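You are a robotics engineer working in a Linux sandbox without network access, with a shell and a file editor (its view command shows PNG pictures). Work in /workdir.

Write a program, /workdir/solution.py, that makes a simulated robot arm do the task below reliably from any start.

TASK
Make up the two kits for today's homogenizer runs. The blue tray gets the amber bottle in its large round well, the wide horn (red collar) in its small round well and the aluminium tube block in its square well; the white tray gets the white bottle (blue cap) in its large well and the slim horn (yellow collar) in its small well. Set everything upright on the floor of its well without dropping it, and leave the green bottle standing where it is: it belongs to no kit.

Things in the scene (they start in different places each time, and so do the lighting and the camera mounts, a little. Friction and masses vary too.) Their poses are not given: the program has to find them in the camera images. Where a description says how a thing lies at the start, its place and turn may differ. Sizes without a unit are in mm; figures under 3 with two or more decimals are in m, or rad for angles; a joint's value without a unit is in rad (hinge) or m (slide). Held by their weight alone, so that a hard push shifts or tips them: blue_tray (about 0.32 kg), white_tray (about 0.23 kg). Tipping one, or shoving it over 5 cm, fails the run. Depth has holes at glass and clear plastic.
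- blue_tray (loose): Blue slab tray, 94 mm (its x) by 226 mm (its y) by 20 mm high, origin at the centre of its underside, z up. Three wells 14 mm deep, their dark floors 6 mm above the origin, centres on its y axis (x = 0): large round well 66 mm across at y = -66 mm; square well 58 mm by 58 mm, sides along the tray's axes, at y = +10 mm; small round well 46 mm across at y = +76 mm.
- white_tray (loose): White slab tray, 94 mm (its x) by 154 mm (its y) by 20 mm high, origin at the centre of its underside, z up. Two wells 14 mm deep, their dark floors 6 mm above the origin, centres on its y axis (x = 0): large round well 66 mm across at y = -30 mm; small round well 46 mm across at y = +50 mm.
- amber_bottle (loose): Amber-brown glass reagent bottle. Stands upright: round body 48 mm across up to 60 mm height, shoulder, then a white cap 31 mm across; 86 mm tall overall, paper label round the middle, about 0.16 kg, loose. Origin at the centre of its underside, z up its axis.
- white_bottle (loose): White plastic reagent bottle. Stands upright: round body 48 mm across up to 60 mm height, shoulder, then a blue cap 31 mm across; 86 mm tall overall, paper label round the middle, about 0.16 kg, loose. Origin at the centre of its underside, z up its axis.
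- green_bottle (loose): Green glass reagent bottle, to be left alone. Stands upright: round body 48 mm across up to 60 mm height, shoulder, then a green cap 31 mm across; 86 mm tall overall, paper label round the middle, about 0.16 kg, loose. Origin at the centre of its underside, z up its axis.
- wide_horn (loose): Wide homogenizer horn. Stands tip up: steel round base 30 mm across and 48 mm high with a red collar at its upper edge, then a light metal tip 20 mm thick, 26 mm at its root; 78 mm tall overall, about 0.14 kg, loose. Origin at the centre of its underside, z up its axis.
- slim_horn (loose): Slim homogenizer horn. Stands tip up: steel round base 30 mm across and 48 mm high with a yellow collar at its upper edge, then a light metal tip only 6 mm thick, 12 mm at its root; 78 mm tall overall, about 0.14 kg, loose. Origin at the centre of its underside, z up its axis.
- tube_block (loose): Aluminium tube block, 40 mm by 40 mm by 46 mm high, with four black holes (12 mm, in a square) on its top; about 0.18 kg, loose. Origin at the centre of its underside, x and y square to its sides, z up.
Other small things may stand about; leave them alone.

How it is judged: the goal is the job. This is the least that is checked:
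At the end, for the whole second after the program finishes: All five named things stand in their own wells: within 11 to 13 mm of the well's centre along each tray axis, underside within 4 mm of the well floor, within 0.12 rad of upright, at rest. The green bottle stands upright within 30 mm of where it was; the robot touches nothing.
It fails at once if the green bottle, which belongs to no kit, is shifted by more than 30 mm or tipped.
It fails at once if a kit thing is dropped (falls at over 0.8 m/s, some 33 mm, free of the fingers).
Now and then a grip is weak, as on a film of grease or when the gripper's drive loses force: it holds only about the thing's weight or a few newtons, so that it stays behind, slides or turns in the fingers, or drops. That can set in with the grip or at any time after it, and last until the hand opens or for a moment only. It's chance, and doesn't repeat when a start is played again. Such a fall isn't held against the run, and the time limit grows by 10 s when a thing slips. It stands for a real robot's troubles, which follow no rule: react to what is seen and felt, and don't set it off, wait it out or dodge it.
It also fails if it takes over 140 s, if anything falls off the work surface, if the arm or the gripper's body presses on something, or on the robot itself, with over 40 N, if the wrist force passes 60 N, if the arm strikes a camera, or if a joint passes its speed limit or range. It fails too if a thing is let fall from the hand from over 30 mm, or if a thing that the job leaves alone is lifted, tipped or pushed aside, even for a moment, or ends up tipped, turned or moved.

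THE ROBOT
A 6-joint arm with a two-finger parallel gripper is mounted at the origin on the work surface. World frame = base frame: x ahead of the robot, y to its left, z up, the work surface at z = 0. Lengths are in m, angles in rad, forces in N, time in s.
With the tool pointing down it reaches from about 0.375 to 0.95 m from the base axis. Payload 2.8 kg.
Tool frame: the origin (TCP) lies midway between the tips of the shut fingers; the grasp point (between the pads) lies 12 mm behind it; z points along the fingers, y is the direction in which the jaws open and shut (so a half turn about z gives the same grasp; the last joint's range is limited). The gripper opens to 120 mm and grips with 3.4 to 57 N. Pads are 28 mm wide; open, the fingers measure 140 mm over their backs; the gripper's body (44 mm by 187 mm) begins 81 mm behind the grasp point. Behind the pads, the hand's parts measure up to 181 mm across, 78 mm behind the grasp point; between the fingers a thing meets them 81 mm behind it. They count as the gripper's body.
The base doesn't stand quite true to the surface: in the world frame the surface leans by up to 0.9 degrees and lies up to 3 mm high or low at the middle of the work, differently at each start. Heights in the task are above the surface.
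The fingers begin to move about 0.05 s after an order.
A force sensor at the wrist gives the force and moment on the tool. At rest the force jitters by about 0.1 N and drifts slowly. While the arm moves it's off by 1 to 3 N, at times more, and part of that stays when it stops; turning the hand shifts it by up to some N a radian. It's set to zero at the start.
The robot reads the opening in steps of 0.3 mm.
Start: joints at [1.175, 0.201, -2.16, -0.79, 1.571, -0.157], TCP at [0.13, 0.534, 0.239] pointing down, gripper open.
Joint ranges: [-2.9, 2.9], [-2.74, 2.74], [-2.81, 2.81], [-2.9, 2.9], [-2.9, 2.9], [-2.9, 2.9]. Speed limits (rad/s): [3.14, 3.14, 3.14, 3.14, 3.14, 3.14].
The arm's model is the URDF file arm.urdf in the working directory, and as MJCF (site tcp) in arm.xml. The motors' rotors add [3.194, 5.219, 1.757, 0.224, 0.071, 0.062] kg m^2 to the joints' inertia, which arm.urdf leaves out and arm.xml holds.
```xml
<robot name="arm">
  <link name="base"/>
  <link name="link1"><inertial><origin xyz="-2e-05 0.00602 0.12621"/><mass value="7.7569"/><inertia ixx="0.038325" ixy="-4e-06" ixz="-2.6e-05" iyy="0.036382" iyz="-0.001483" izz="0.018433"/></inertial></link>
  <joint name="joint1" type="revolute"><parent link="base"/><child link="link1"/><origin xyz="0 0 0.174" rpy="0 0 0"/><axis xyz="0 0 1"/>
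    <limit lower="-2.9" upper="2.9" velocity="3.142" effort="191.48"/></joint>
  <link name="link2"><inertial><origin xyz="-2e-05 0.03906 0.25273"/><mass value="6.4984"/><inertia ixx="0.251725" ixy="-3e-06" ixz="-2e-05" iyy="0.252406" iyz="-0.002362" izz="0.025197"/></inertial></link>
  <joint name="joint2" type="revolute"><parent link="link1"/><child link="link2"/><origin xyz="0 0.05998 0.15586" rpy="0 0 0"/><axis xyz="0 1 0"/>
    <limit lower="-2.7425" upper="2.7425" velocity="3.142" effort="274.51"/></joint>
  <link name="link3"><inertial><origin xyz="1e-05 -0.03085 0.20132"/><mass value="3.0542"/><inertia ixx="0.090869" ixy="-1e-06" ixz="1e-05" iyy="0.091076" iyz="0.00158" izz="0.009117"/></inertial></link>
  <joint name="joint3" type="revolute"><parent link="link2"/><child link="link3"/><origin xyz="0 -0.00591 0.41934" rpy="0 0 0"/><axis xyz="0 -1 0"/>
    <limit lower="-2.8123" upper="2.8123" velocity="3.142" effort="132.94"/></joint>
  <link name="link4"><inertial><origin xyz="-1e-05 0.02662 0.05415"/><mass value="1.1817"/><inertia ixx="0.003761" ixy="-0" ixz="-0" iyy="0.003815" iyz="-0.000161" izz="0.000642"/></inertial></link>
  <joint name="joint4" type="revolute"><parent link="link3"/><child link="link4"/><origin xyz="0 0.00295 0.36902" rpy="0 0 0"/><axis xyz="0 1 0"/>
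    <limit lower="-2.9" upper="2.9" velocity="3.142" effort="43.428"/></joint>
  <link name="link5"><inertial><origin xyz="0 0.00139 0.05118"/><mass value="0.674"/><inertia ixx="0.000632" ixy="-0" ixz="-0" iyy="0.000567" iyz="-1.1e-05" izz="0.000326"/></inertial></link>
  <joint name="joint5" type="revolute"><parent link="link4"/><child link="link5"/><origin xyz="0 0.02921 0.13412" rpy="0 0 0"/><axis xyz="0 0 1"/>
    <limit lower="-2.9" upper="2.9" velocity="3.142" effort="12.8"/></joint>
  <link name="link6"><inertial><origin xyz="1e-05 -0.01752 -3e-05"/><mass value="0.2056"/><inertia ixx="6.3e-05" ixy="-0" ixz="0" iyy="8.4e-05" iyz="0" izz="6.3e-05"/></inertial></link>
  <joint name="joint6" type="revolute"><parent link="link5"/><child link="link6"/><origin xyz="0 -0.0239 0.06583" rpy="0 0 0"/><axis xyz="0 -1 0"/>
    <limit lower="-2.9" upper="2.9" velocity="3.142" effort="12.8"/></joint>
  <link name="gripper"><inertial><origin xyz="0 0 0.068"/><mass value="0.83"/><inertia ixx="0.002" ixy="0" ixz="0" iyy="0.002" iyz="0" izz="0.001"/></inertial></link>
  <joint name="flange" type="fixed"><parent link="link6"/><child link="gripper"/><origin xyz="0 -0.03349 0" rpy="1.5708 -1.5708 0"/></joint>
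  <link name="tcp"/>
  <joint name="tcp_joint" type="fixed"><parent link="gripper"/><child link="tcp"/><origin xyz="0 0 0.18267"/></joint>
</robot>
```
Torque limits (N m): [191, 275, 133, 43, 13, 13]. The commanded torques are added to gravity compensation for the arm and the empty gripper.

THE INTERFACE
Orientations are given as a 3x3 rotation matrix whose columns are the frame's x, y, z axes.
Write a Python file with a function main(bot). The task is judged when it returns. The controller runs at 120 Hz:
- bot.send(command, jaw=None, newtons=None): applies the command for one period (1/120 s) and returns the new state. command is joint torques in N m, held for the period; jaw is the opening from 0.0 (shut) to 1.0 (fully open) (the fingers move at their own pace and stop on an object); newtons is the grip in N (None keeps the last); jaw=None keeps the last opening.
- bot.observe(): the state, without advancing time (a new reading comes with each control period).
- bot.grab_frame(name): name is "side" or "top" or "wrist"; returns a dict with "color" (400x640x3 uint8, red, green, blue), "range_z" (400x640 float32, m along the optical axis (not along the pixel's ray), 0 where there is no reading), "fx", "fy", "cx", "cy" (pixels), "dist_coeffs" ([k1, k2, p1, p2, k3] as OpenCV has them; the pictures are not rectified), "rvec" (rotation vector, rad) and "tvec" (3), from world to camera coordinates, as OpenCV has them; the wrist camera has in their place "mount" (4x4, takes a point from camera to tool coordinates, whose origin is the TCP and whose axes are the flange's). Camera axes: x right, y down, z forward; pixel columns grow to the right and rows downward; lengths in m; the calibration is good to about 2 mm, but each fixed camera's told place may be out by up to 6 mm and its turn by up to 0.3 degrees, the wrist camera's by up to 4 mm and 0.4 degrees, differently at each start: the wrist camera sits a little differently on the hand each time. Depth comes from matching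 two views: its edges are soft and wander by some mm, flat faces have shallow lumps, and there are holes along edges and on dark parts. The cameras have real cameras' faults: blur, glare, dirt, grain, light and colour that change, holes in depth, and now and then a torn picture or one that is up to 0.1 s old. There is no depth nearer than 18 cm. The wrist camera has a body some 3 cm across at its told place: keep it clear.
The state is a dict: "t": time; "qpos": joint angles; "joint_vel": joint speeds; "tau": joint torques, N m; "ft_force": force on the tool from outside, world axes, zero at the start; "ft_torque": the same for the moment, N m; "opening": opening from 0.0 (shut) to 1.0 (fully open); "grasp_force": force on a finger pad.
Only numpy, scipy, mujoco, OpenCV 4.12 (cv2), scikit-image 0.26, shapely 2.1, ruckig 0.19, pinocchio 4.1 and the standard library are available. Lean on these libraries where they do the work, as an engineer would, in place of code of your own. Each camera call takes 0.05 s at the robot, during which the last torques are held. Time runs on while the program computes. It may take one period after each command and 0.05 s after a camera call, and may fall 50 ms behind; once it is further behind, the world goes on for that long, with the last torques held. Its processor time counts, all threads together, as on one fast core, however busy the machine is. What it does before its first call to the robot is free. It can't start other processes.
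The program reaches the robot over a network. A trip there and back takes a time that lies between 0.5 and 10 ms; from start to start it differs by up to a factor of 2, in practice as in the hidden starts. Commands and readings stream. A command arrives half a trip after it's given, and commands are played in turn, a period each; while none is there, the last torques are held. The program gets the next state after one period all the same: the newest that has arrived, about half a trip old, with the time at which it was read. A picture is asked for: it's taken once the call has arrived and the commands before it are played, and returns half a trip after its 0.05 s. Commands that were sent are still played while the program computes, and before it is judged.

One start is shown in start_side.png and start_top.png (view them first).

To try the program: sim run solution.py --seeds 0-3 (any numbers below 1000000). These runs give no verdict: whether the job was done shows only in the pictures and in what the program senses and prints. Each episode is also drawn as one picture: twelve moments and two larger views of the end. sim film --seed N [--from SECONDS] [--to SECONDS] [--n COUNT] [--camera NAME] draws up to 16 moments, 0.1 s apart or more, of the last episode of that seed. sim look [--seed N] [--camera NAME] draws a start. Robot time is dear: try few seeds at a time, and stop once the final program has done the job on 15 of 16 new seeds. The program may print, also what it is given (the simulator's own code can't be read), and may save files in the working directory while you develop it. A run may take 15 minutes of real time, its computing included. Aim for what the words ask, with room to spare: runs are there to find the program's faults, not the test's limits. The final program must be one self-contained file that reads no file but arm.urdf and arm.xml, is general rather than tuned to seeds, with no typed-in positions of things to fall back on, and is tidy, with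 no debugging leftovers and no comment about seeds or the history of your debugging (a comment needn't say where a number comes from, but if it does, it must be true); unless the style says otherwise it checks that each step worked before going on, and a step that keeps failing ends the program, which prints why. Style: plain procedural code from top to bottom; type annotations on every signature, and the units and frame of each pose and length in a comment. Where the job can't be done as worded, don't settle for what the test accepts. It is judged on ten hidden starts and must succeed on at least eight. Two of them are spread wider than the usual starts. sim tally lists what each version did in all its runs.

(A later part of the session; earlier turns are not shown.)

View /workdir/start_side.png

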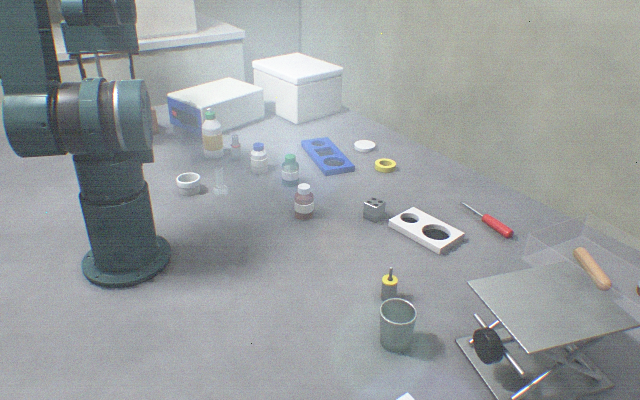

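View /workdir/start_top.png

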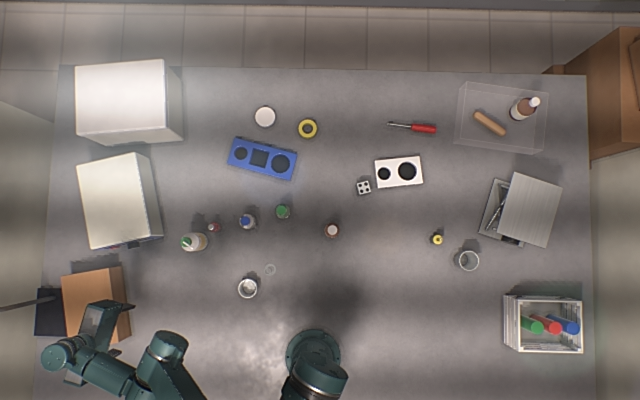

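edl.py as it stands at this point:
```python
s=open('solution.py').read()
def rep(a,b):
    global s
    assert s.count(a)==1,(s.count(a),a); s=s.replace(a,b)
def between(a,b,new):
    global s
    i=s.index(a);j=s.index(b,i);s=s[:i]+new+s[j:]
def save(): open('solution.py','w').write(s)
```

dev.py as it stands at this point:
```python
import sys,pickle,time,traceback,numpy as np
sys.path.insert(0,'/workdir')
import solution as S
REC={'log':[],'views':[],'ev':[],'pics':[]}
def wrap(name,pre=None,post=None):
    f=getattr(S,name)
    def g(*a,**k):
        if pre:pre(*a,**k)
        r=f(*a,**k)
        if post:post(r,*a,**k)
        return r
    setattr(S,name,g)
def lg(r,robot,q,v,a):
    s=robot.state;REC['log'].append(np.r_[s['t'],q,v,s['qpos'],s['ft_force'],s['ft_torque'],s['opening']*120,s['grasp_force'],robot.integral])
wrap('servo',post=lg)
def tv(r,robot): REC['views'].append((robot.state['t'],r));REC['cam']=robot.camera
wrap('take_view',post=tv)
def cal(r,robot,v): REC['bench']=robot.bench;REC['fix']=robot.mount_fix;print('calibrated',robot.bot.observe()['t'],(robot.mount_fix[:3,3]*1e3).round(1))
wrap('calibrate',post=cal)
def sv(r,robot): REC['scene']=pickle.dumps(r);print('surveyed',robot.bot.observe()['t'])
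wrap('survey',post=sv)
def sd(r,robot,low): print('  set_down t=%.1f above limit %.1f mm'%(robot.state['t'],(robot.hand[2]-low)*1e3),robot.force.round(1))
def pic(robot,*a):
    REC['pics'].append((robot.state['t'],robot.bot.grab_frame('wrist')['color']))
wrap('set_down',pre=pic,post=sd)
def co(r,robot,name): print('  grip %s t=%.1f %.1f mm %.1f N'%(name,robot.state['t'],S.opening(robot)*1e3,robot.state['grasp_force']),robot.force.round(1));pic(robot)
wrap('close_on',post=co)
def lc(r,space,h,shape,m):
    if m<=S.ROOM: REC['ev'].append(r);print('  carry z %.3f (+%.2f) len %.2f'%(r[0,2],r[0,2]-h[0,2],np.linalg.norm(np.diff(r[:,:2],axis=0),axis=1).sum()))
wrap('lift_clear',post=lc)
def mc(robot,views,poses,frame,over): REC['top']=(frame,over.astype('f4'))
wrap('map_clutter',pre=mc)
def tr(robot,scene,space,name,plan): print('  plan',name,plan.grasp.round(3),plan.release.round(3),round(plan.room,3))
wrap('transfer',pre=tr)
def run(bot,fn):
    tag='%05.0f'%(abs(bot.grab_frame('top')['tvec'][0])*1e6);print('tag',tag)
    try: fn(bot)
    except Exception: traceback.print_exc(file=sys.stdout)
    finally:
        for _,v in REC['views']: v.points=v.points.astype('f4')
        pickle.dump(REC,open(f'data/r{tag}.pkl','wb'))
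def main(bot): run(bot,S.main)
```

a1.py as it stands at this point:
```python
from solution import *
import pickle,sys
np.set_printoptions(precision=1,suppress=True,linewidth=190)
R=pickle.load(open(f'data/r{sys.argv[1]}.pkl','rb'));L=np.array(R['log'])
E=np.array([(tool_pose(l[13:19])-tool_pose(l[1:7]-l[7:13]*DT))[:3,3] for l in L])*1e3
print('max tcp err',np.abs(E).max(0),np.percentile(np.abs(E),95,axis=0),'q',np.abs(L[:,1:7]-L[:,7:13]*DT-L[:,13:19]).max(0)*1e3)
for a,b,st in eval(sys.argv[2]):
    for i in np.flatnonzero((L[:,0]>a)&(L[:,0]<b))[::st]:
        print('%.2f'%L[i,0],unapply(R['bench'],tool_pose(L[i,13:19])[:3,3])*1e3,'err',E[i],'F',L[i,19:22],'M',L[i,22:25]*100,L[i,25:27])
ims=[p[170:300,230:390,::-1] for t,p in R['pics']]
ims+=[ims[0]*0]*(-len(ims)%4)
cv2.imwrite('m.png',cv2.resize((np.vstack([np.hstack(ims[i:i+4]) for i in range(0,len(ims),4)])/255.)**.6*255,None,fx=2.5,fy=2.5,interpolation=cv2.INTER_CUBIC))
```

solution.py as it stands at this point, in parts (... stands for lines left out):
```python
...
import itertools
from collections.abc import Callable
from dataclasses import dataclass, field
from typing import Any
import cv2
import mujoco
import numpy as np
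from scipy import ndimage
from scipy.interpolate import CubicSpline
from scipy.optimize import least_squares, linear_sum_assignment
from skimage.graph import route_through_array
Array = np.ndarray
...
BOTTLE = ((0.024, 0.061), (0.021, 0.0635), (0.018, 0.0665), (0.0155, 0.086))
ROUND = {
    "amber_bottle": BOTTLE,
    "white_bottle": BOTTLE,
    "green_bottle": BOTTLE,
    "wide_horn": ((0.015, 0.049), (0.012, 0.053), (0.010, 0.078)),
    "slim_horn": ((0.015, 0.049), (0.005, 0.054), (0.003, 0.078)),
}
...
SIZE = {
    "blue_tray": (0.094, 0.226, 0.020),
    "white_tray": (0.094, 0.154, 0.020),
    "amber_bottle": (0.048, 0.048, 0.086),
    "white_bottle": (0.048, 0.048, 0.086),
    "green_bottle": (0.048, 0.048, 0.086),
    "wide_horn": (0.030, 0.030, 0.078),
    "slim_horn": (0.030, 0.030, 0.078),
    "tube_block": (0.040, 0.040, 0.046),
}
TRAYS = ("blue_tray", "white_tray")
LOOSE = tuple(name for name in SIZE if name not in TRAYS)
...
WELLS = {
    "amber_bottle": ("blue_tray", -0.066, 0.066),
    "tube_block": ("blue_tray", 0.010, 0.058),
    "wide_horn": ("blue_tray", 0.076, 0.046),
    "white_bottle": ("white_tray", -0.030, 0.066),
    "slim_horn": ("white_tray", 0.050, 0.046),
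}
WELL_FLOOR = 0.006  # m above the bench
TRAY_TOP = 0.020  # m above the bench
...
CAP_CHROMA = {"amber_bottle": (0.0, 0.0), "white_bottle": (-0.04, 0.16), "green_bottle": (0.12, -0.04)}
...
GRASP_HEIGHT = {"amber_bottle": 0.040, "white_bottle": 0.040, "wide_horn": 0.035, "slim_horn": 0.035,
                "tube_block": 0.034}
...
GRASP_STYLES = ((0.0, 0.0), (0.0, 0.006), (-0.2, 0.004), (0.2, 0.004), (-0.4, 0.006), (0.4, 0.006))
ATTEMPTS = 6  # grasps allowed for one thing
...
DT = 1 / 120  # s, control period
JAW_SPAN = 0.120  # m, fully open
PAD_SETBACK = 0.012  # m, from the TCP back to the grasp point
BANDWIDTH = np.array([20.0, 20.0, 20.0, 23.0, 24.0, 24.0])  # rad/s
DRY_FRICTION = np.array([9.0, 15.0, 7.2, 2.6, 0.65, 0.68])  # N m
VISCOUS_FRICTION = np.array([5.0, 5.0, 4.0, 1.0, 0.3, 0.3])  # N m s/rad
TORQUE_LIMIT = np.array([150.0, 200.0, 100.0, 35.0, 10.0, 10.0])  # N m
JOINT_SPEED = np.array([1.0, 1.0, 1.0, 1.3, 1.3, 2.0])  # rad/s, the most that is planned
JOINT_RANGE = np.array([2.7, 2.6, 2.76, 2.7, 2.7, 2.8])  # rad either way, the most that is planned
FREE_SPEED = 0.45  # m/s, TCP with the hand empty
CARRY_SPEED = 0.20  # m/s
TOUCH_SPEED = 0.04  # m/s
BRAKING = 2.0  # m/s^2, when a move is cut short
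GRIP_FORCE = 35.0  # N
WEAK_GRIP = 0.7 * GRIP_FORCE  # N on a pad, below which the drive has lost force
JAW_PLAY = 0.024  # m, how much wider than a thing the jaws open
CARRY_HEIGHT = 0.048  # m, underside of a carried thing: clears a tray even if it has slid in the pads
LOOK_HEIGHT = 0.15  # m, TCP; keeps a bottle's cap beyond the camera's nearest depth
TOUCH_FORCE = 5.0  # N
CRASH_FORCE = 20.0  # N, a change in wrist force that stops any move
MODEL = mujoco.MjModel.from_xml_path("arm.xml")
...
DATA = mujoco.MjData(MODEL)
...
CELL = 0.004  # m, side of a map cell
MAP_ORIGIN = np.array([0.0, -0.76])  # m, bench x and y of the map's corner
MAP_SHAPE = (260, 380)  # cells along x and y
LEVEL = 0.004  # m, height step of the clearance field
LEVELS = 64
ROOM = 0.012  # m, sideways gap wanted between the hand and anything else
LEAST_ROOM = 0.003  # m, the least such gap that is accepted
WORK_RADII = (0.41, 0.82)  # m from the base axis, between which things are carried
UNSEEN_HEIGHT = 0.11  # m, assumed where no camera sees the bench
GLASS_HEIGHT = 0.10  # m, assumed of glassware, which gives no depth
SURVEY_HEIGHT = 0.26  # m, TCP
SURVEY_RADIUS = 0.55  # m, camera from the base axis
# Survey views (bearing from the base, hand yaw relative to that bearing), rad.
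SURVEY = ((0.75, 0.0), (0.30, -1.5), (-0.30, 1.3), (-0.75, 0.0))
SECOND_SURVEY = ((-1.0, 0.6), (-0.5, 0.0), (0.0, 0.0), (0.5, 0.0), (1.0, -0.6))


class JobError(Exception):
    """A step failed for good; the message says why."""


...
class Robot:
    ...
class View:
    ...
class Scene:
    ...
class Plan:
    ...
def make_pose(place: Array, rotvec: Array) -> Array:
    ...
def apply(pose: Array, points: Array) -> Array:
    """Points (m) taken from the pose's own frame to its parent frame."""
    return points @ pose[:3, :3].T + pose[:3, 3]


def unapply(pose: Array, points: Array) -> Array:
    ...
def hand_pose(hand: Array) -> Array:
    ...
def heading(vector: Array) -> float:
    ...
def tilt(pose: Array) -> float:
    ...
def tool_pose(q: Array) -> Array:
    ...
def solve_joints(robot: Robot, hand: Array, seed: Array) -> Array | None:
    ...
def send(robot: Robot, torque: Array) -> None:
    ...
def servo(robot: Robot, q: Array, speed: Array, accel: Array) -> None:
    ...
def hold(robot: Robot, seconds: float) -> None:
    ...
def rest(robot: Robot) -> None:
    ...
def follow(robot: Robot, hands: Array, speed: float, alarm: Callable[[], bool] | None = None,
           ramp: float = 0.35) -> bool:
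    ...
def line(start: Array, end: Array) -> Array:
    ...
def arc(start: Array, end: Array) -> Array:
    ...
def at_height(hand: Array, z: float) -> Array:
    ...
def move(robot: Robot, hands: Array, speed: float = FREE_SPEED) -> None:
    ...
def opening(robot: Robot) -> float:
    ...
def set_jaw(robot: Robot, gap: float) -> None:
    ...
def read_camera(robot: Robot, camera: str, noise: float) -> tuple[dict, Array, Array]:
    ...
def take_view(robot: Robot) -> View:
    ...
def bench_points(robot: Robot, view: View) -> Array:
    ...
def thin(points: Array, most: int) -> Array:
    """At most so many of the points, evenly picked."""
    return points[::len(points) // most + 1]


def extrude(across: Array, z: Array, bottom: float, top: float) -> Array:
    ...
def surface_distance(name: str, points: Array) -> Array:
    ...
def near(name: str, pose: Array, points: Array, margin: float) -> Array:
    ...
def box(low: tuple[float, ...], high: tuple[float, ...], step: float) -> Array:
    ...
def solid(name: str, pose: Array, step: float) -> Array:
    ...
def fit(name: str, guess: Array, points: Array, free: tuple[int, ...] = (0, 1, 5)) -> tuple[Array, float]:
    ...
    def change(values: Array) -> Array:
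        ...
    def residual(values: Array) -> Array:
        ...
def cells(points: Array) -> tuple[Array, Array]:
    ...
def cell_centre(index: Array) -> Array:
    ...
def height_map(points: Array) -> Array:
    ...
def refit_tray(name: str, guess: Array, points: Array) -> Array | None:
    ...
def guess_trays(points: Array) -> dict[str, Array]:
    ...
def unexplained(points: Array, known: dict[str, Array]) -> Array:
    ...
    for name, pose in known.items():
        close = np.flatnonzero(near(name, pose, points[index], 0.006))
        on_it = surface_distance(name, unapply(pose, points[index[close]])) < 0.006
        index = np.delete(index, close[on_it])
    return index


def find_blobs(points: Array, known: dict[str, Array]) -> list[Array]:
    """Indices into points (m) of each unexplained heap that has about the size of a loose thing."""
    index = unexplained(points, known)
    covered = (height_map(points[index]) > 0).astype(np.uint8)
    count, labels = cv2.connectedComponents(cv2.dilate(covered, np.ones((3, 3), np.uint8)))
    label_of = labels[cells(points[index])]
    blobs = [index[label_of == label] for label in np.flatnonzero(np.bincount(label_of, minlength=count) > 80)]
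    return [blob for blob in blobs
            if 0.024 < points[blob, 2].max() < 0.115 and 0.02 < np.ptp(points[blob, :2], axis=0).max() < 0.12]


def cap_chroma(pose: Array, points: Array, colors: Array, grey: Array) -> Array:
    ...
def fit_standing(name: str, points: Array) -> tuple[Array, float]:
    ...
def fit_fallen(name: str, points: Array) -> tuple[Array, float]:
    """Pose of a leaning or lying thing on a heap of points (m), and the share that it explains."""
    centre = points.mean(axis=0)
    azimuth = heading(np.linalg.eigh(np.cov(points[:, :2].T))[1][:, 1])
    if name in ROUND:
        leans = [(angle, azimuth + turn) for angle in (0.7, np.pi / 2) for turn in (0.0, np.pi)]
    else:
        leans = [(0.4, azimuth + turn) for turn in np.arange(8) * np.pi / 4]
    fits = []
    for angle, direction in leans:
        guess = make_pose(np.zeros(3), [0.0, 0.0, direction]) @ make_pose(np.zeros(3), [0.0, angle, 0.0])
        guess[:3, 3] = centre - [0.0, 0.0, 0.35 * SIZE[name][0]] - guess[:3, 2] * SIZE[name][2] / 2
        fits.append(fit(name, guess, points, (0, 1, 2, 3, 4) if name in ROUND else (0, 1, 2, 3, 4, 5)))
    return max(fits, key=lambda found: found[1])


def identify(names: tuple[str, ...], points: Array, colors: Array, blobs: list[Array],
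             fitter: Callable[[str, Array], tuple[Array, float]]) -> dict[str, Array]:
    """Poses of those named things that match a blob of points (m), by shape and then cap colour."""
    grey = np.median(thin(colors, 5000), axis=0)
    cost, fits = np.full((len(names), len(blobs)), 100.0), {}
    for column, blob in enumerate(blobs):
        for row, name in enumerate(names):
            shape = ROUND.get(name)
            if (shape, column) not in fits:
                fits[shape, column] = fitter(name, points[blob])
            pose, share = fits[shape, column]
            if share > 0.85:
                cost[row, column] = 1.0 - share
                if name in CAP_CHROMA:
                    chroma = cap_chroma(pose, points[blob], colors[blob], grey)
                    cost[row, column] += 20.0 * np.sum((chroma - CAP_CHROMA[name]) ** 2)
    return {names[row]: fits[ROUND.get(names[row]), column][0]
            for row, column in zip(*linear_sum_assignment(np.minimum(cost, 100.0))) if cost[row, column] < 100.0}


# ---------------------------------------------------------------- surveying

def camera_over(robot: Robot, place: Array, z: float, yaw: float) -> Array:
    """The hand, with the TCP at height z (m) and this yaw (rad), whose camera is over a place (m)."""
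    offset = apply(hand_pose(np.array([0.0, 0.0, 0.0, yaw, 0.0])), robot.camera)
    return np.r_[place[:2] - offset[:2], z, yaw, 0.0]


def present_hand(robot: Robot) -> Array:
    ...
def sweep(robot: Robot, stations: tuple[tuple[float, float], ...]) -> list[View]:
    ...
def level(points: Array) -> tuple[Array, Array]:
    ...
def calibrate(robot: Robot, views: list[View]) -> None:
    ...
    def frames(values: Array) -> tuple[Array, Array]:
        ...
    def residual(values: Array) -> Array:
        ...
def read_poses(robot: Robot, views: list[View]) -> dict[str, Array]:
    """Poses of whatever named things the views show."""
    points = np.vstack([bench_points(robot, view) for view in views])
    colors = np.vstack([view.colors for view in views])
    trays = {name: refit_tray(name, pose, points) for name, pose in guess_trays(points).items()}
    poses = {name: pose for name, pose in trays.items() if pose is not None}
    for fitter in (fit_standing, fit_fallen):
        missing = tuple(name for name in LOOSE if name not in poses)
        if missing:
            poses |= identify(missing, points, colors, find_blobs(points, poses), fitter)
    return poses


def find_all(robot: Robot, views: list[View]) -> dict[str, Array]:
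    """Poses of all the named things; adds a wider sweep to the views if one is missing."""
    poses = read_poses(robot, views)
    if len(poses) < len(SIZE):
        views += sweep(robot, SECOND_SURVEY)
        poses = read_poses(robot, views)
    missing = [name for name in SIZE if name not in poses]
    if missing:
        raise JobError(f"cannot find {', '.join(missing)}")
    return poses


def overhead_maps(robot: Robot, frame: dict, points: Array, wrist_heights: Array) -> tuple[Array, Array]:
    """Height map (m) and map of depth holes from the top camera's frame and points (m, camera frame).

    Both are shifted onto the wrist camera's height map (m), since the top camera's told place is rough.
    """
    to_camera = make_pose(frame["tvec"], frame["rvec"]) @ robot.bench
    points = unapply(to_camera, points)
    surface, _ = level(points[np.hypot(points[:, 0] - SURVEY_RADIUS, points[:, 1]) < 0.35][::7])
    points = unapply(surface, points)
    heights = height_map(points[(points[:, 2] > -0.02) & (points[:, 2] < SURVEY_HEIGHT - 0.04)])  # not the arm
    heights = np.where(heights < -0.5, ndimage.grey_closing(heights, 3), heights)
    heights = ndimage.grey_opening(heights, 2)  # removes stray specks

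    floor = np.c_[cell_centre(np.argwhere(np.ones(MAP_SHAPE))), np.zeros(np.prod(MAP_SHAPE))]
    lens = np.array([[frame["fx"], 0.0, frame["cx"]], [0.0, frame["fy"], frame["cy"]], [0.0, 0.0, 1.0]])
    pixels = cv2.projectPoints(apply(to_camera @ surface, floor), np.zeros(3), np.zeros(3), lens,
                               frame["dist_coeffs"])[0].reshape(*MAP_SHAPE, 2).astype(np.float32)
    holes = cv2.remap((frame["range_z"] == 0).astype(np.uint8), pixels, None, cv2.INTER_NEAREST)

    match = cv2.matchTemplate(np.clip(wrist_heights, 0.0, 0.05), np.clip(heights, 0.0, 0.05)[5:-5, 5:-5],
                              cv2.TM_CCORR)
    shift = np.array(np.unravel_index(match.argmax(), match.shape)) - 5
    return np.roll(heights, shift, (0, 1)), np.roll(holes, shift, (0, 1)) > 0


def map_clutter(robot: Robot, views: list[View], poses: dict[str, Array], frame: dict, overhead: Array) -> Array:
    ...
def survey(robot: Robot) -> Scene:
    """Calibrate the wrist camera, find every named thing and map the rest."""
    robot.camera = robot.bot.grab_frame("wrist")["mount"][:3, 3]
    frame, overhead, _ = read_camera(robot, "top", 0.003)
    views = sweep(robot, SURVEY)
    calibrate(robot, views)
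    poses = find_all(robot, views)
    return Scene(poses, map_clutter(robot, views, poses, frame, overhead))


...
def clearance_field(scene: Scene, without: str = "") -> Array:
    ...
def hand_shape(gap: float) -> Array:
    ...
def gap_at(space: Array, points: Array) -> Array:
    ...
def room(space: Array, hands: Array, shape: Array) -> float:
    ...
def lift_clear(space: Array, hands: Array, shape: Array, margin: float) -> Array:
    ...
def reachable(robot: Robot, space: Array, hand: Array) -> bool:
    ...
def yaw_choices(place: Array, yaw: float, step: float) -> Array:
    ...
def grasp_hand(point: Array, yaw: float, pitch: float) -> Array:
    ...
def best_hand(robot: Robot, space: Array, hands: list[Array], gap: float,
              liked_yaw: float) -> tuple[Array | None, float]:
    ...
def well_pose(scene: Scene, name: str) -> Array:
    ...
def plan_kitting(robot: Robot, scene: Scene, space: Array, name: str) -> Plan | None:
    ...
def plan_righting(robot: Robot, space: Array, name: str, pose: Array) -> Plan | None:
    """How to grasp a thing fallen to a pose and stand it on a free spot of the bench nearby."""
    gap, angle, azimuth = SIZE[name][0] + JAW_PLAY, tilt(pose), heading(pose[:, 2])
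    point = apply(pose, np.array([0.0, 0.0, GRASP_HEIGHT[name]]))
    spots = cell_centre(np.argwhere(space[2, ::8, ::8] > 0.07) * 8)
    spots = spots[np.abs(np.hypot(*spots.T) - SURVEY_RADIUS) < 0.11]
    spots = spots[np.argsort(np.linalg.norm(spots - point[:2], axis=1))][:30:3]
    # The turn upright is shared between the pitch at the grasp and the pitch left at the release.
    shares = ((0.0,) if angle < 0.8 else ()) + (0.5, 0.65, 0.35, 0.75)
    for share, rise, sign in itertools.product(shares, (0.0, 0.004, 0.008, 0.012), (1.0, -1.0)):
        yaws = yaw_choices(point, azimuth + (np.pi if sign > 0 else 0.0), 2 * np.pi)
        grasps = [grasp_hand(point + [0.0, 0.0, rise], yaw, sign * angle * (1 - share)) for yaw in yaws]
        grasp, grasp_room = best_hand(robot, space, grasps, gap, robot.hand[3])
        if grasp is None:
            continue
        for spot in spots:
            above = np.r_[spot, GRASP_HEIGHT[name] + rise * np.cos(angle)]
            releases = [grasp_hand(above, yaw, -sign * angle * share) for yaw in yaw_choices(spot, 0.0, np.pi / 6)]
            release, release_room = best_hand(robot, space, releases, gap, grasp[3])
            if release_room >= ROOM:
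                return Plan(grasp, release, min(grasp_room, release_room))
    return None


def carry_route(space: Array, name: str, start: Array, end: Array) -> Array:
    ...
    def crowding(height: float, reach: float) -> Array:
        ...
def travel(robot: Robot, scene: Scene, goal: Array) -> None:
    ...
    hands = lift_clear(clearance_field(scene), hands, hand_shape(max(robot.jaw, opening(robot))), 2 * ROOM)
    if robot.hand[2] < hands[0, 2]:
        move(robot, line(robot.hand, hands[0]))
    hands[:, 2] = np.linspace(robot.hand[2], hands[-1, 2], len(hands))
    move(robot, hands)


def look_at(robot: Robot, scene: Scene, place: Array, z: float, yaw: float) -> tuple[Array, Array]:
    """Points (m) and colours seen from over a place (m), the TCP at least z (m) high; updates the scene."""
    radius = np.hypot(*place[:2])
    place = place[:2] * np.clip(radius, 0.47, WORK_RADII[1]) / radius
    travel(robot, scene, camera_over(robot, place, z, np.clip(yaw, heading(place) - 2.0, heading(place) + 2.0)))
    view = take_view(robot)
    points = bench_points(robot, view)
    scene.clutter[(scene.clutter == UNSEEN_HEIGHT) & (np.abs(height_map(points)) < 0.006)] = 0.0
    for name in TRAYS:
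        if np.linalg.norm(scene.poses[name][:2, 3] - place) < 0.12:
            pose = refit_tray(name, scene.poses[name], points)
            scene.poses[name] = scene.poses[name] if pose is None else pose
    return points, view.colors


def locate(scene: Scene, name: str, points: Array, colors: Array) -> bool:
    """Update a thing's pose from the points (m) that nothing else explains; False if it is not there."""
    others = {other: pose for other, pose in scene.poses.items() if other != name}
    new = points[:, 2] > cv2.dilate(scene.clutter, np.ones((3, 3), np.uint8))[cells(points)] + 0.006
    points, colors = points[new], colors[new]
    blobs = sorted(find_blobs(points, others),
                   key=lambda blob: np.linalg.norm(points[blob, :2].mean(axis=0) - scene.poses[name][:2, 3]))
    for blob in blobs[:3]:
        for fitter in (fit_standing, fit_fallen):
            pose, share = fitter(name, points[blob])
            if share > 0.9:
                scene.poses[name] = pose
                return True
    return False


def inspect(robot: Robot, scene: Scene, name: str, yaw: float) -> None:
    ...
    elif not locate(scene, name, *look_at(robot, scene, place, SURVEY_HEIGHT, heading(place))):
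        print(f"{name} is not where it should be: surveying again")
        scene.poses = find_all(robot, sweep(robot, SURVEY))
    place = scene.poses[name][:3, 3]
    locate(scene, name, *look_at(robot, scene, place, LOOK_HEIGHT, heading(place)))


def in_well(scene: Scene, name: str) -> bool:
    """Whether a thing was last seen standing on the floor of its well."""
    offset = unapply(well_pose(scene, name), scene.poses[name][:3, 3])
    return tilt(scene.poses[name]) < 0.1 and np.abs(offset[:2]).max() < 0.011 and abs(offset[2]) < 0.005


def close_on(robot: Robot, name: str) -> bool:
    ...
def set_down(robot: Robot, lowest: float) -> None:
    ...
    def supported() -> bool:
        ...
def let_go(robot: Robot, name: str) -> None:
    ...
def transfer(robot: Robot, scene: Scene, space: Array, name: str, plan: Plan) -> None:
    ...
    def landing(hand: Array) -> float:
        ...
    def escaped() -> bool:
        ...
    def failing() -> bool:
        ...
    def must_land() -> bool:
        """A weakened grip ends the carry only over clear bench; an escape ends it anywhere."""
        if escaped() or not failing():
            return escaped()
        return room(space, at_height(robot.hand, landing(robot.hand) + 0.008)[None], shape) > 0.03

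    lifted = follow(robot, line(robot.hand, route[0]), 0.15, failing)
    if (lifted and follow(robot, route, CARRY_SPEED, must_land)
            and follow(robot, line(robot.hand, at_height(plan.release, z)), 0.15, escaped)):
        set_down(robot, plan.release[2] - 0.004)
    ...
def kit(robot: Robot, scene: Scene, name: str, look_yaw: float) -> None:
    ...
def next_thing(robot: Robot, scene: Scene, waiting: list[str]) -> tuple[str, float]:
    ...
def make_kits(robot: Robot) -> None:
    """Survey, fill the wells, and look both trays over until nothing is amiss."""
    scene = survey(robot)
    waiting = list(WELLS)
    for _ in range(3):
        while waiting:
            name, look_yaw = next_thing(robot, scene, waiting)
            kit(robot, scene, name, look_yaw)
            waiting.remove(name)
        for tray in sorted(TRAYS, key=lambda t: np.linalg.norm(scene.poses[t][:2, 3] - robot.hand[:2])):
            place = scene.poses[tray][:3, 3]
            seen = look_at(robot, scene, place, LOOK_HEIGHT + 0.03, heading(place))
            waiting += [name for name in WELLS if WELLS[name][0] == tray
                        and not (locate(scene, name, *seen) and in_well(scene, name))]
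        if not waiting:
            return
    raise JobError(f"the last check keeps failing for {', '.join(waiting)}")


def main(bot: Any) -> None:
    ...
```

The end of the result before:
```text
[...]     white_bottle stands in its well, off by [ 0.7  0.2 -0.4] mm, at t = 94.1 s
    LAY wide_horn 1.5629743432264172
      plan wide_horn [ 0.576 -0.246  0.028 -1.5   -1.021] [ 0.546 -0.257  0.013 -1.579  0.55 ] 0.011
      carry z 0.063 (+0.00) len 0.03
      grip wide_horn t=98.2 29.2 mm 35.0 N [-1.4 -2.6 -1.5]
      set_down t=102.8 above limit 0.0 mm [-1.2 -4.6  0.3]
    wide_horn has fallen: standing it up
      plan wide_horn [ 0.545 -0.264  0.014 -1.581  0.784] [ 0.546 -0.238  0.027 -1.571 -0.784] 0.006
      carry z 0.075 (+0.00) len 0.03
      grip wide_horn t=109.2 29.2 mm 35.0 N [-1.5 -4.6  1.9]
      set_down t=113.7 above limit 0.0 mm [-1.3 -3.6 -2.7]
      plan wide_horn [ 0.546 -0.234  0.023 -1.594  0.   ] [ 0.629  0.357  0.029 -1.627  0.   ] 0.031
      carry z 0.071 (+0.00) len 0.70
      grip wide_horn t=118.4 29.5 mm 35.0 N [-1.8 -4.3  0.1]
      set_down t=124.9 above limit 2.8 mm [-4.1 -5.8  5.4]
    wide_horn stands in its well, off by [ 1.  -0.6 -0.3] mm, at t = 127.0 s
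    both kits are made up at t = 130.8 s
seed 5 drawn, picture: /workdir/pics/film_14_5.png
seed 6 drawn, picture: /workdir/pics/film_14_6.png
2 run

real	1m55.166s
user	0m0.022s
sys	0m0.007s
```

```bash
cd /workdir; rm data/r14279.pkl; cat > o4.py <<'E'
from solution import *
import pickle,time
np.set_printoptions(precision=3,suppress=True,linewidth=170)
R=pickle.load(open(f'data/r06877.pkl','rb'));sc=pickle.loads(R['scene']);r=Robot(None,None,None,np.zeros(5),R['bench'],R['fix'])
for n in('tube_block','wide_horn','white_bottle'):sc.poses[n]=well_pose(sc,n)
n='amber_bottle';v=R['views'][-1][1];print(locate(sc,n,bench_points(r,v),v.colors),sc.poses[n],tilt(sc.poses[n]),heading(sc.poses[n][:,2]))
sp=clearance_field(sc,n);pose=sc.poses[n];pt=apply(pose,np.array([0,0,.04]));print(pt)
for share in(.5,.65,.75,.85,1):
  for sign in(1,-1):
    for y in yaw_choices(pt,heading(pose[:,2])+(np.pi if sign>0 else 0),2*np.pi):
        h=grasp_hand(pt,y,sign*tilt(pose)*(1-share));print(share,h,room(sp,h[None],hand_shape(.072)),reachable(r,sp,h))
E
python o4.py; sim film --seed 6 --from 107 --to 116 --n 12
```

View /workdir/pics/film_14_5.png

```text
True [[ 0.286 -0.732 -0.618  0.424]
 [ 0.617 -0.353  0.704  0.26 ]
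 [-0.733 -0.582  0.351  0.007]
 [ 0.     0.     0.     1.   ]] 1.2126827527094264 2.2917268166638225
[0.4   0.288 0.021]
0.5 [ 0.404  0.283  0.011 -0.85   0.606] 0.0020000000949949026 True
0.5 [ 0.404  0.283  0.011  2.292 -0.606] 0.0020000000949949026 True
0.65 [ 0.403  0.284  0.01  -0.85   0.424] 0.0020000000949949026 True
0.65 [ 0.403  0.284  0.01   2.292 -0.424] 0.0020000000949949026 True
0.75 [ 0.402  0.285  0.01  -0.85   0.303] 0.0020000000949949026 True
0.75 [ 0.402  0.285  0.01   2.292 -0.303] 0.0020000000949949026 True
0.85 [ 0.401  0.286  0.009 -0.85   0.182] 0.009999999776482582 True
0.85 [ 0.401  0.286  0.009  2.292 -0.182] 0.009999999776482582 True
1 [ 0.4    0.288  0.009 -0.85   0.   ] 0.02278760075569153 True
1 [ 0.4    0.288  0.009  2.292 -0.   ] 0.02278760075569153 True
picture: /workdir/pics/part_1_6.png
```

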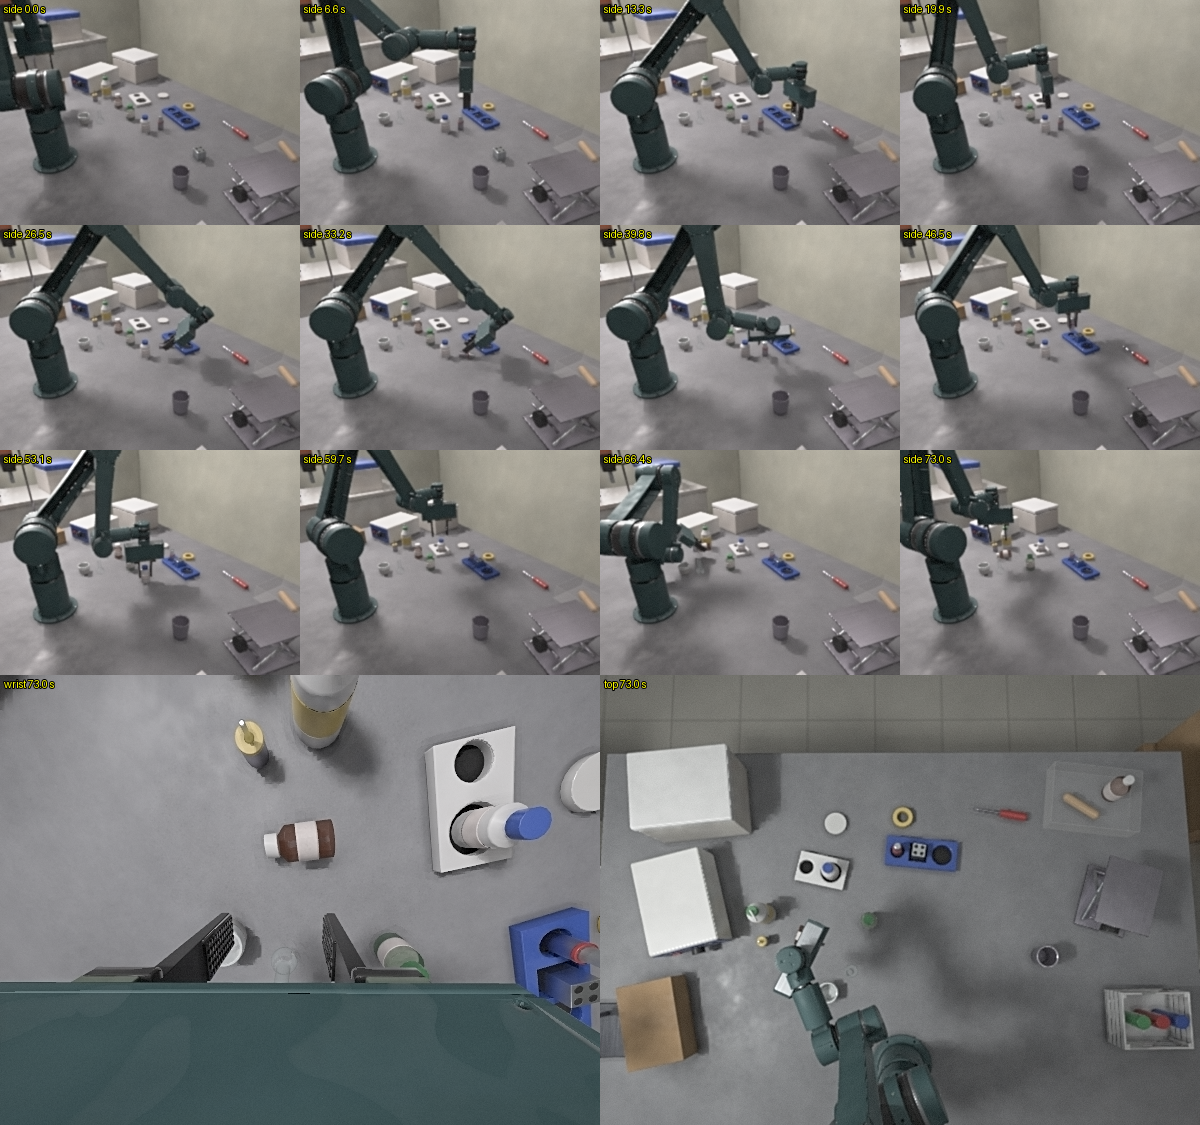

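```bash
cd /workdir; python - <<'E'
from edl import *
rep('''def find_blobs(points: Array, known: dict[str, Array]) -> list[Array]:
    """Indices into points (m) of each unexplained heap that has about the size of a loose thing."""''','''def find_blobs(points: Array, known: dict[str, Array], bridge: float = 0.008) -> list[Array]:
    """Indices into points (m) of each unexplained heap of a loose thing's size, with gaps up to bridge (m)."""''')
rep('''    count, labels = cv2.connectedComponents(cv2.dilate(covered, np.ones((3, 3), np.uint8)))
''','''    count, labels = cv2.connectedComponents(cv2.dilate(covered, np.ones((round(bridge / CELL) + 1,) * 2)))
''')
rep('''    return max(fits, key=lambda found: found[1])
''','''    # A fit counts only if it stays above the bench and the points pin down its length. A block on its
    # side is left out, as depth cannot tell which end has the holes.
    fits = [(pose, share) for pose, share in fits
            if solid(name, pose, 0.008)[:, 2].min() > -0.006
            and np.ptp(unapply(pose, points)[:, 2]) > (0.045 if name in ROUND else 0.0)
            and tilt(pose) < (2.0 if name in ROUND else 0.9)]
    return max(fits, key=lambda found: found[1], default=(np.eye(4), 0.0))
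''')
between("def identify","# ---------------------------------------------------------------- surveying",'''def identify(points: Array, colors: Array, trays: dict[str, Array]) -> dict[str, Array]:
    """Poses of the loose things that stand among the points (m), told apart by shape and cap colour."""
    blobs, grey = find_blobs(points, trays), np.median(thin(colors, 5000), axis=0)
    no_match = 100.0
    cost, fits = np.full((len(LOOSE), len(blobs)), no_match), {}
    for (row, name), (column, blob) in itertools.product(enumerate(LOOSE), enumerate(blobs)):
        key = (ROUND.get(name), column)  # the bottles share one shape, and so one fit
        if key not in fits:
            fits[key] = fit_standing(name, points[blob])
        pose, share = fits[key]
        if share > 0.85:
            cost[row, column] = 1.0 - share
            if name in CAP_CHROMA:
                chroma = cap_chroma(pose, points[blob], colors[blob], grey)
                cost[row, column] += 20.0 * np.sum((chroma - CAP_CHROMA[name]) ** 2)
    return {LOOSE[row]: fits[ROUND.get(LOOSE[row]), column][0]
            for row, column in zip(*linear_sum_assignment(np.minimum(cost, no_match)))
            if cost[row, column] < no_match}


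''')
between("    poses = {name: pose for name, pose in trays.items() if pose is not None}","def overhead_maps",'''    trays = {name: pose for name, pose in trays.items() if pose is not None}
    return trays | identify(points, colors, trays)


''')
rep('''    poses = find_all(robot, views)
''','''    poses = read_poses(robot, views)
    if len(poses) < len(SIZE):
        views += sweep(robot, WIDE_SURVEY)
        poses = read_poses(robot, views)
    if len(poses) < len(SIZE):
        raise JobError(f"cannot find {', '.join(name for name in SIZE if name not in poses)}")
''')
rep("SECOND_SURVEY = ","WIDE_SURVEY = ")
rep('''yaw: float) -> tuple[Array, Array]:
    """Points (m) and colours seen from''','''yaw: float) -> Array:
    """Points (m) seen from''')
rep('''    view = take_view(robot)
    points = bench_points(robot, view)
''','''    points = bench_points(robot, take_view(robot))
''')
rep("    return points, view.colors\n","    return points\n")
between("def locate","def in_well",'''def locate(scene: Scene, name: str, points: Array) -> bool:
    """Update a thing's pose from the points (m) that nothing else explains; False if it is not there."""
    others = {other: pose for other, pose in scene.poses.items() if other != name}
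    solids = np.where(scene.clutter == UNSEEN_HEIGHT, 0.0, scene.clutter)
    points = points[points[:, 2] > ndimage.grey_dilation(solids, 3)[cells(points)] + 0.006]
    # A lying glass bottle shows only as its label and its cap, with a wide gap between them.
    for fitter, bridge in ((fit_standing, 0.008), (fit_fallen, 0.032)):
        blobs = sorted(find_blobs(points, others, bridge),
                       key=lambda blob: np.linalg.norm(points[blob, :2].mean(axis=0) - scene.poses[name][:2, 3]))
        for blob in blobs[:3]:
            pose, share = fitter(name, points[blob])
            if share > 0.88:
                scene.poses[name] = pose
                return True
    return False


def inspect(robot: Robot, scene: Scene, name: str, yaw: float) -> None:
    """Measure a thing's pose afresh from close by, first at this yaw (rad); searches if it has gone."""
    for _ in range(3):
        place = scene.poses[name][:3, 3]
        if locate(scene, name, look_at(robot, scene, place, LOOK_HEIGHT, yaw)):
            if np.linalg.norm(scene.poses[name][:2, 3] - place[:2]) < 0.08:
                return
        elif not locate(scene, name, look_at(robot, scene, place, SURVEY_HEIGHT, heading(place) + 0.8)):
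            print(f"{name} is not where it should be: searching the bench")
            views = sweep(robot, WIDE_SURVEY)
            if not locate(scene, name, np.vstack([bench_points(robot, view) for view in views])):
                break
        yaw = heading(scene.poses[name][:, 3]) - 0.5
    raise JobError(f"cannot see {name} in a pose from which it can be taken")


''')
rep("locate(scene, name, *seen)","locate(scene, name, seen)")
rep("(0.5, 0.65, 0.35, 0.75)","(0.5, 0.65, 0.35, 0.75, 0.85)")
rep("set_down(robot, plan.release[2] - 0.004)","set_down(robot, plan.release[2] - 0.005 - 0.006 * abs(np.sin(plan.release[4])))")
save()
d=open('dev.py').read()
d=d.replace("for _,v in REC['views']: v.points=v.points.astype('f4')","for i,(_,v) in enumerate(REC['views']): v.points=v.points.astype('f4' if i<4 else 'f2');v.colors=v.colors if i<4 else None\n        REC['pics']=[(t,p[170:300,230:390].copy()) for t,p in REC['pics']]")
open('dev.py','w').write(d)
E
sed -i 's/p\[170:300,230:390,::-1\]/p[...,::-1]/' a1.py
sed -i 's/,v.colors)/)/' o4.py; python o4.py | head -6
cat > o5.py <<'E'
from solution import *
import pickle,time,sys
np.set_printoptions(precision=3,suppress=True,linewidth=170)
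R=pickle.load(open(f'data/r06877.pkl','rb'));sc=pickle.loads(R['scene']);r=Robot(None,None,None,np.zeros(5),R['bench'],R['fix'])
rng=np.random.default_rng(0);ok=0;N=0;T=[]
for it in range(400):
    n=rng.choice(['amber_bottle','slim_horn']);sp=clearance_field(sc,n) if it<1 or n!=last else sp;last=n
    rad,b,az=rng.uniform(.42,.75),rng.uniform(-.7,.7),rng.uniform(-3.14,3.14)
    L=make_pose([0,0,0],[0,0,az])@make_pose([0,0,0],[0,np.pi/2,0]);L[:3,3]=np.r_[rad*np.cos(b),rad*np.sin(b),SIZE[n][0]/2]-L[:3,2]*.04
    g=gap_at(sp,solid(n,L,.008)*[1,1,0]+[0,0,.011]).min()
    if g<.003: continue
    t=time.process_time();p=plan_righting(r,sp,n,L);T.append(time.process_time()-t);N+=1;ok+=p is not None
    if p is None or T[-1]>1:print(n,round(rad,2),round(b,2),'rel az',round((az-b+np.pi)%(2*np.pi)-np.pi,2),'gap',round(g,3),p is not None,round(T[-1],2))
    if N==100:break
print(ok,N,np.mean(T))
E
python o5.py
```

```text
True [[ 0.01  -0.312 -0.95   0.422]
 [-0.003 -0.95   0.312  0.286]
 [-1.    -0.    -0.01   0.024]
 [ 0.     0.     0.     1.   ]] 1.5808252255043111 2.824202308614182
[0.384 0.298 0.024]
0.5 [ 0.392  0.295  0.016 -0.317  0.79 ] 0.024362798780202866 True
slim_horn 0.6 0.61 rel az 1.37 gap 0.01 False 0.01
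slim_horn 0.42 0.5 rel az 2.85 gap 0.029 False 0.04
amber_bottle 0.55 0.7 rel az 2.32 gap 0.018 False 0.01
slim_horn 0.46 0.31 rel az -0.15 gap 0.006 False 0.01
amber_bottle 0.58 0.55 rel az 2.18 gap 0.024 False 0.13
slim_horn 0.58 0.04 rel az 1.75 gap 0.006 False 0.01
amber_bottle 0.57 0.6 rel az 2.79 gap 0.036 False 0.02
slim_horn 0.53 -0.1 rel az 3.02 gap 0.009 False 0.01
slim_horn 0.65 0.62 rel az -2.96 gap 0.024 False 0.01
amber_bottle 0.55 0.57 rel az -0.19 gap 0.054 False 0.01
slim_horn 0.61 0.14 rel az 2.76 gap 0.014 False 0.01
amber_bottle 0.64 0.58 rel az 2.97 gap 0.007 False 0.01
slim_horn 0.56 0.67 rel az 2.31 gap 0.026 False 0.01
slim_horn 0.61 -0.53 rel az -3.03 gap 0.024 False 0.01
amber_bottle 0.43 -0.47 rel az 2.88 gap 0.076 False 0.06
slim_horn 0.47 -0.26 rel az 1.62 gap 0.009 False 0.1
slim_horn 0.56 -0.64 rel az -1.28 gap 0.018 False 0.01
slim_horn 0.49 0.61 rel az 3.13 gap 0.011 False 0.01
slim_horn 0.59 -0.05 rel az -1.29 gap 0.004 False 0.01
amber_bottle 0.57 -0.13 rel az -1.08 gap 0.006 False 0.01
slim_horn 0.63 -0.33 rel az 2.6 gap 0.009 False 0.01
amber_bottle 0.7 0.55 rel az -0.48 gap 0.007 False 0.01
slim_horn 0.56 0.68 rel az -1.12 gap 0.02 False 0.01
77 100 0.00944363533000001
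```

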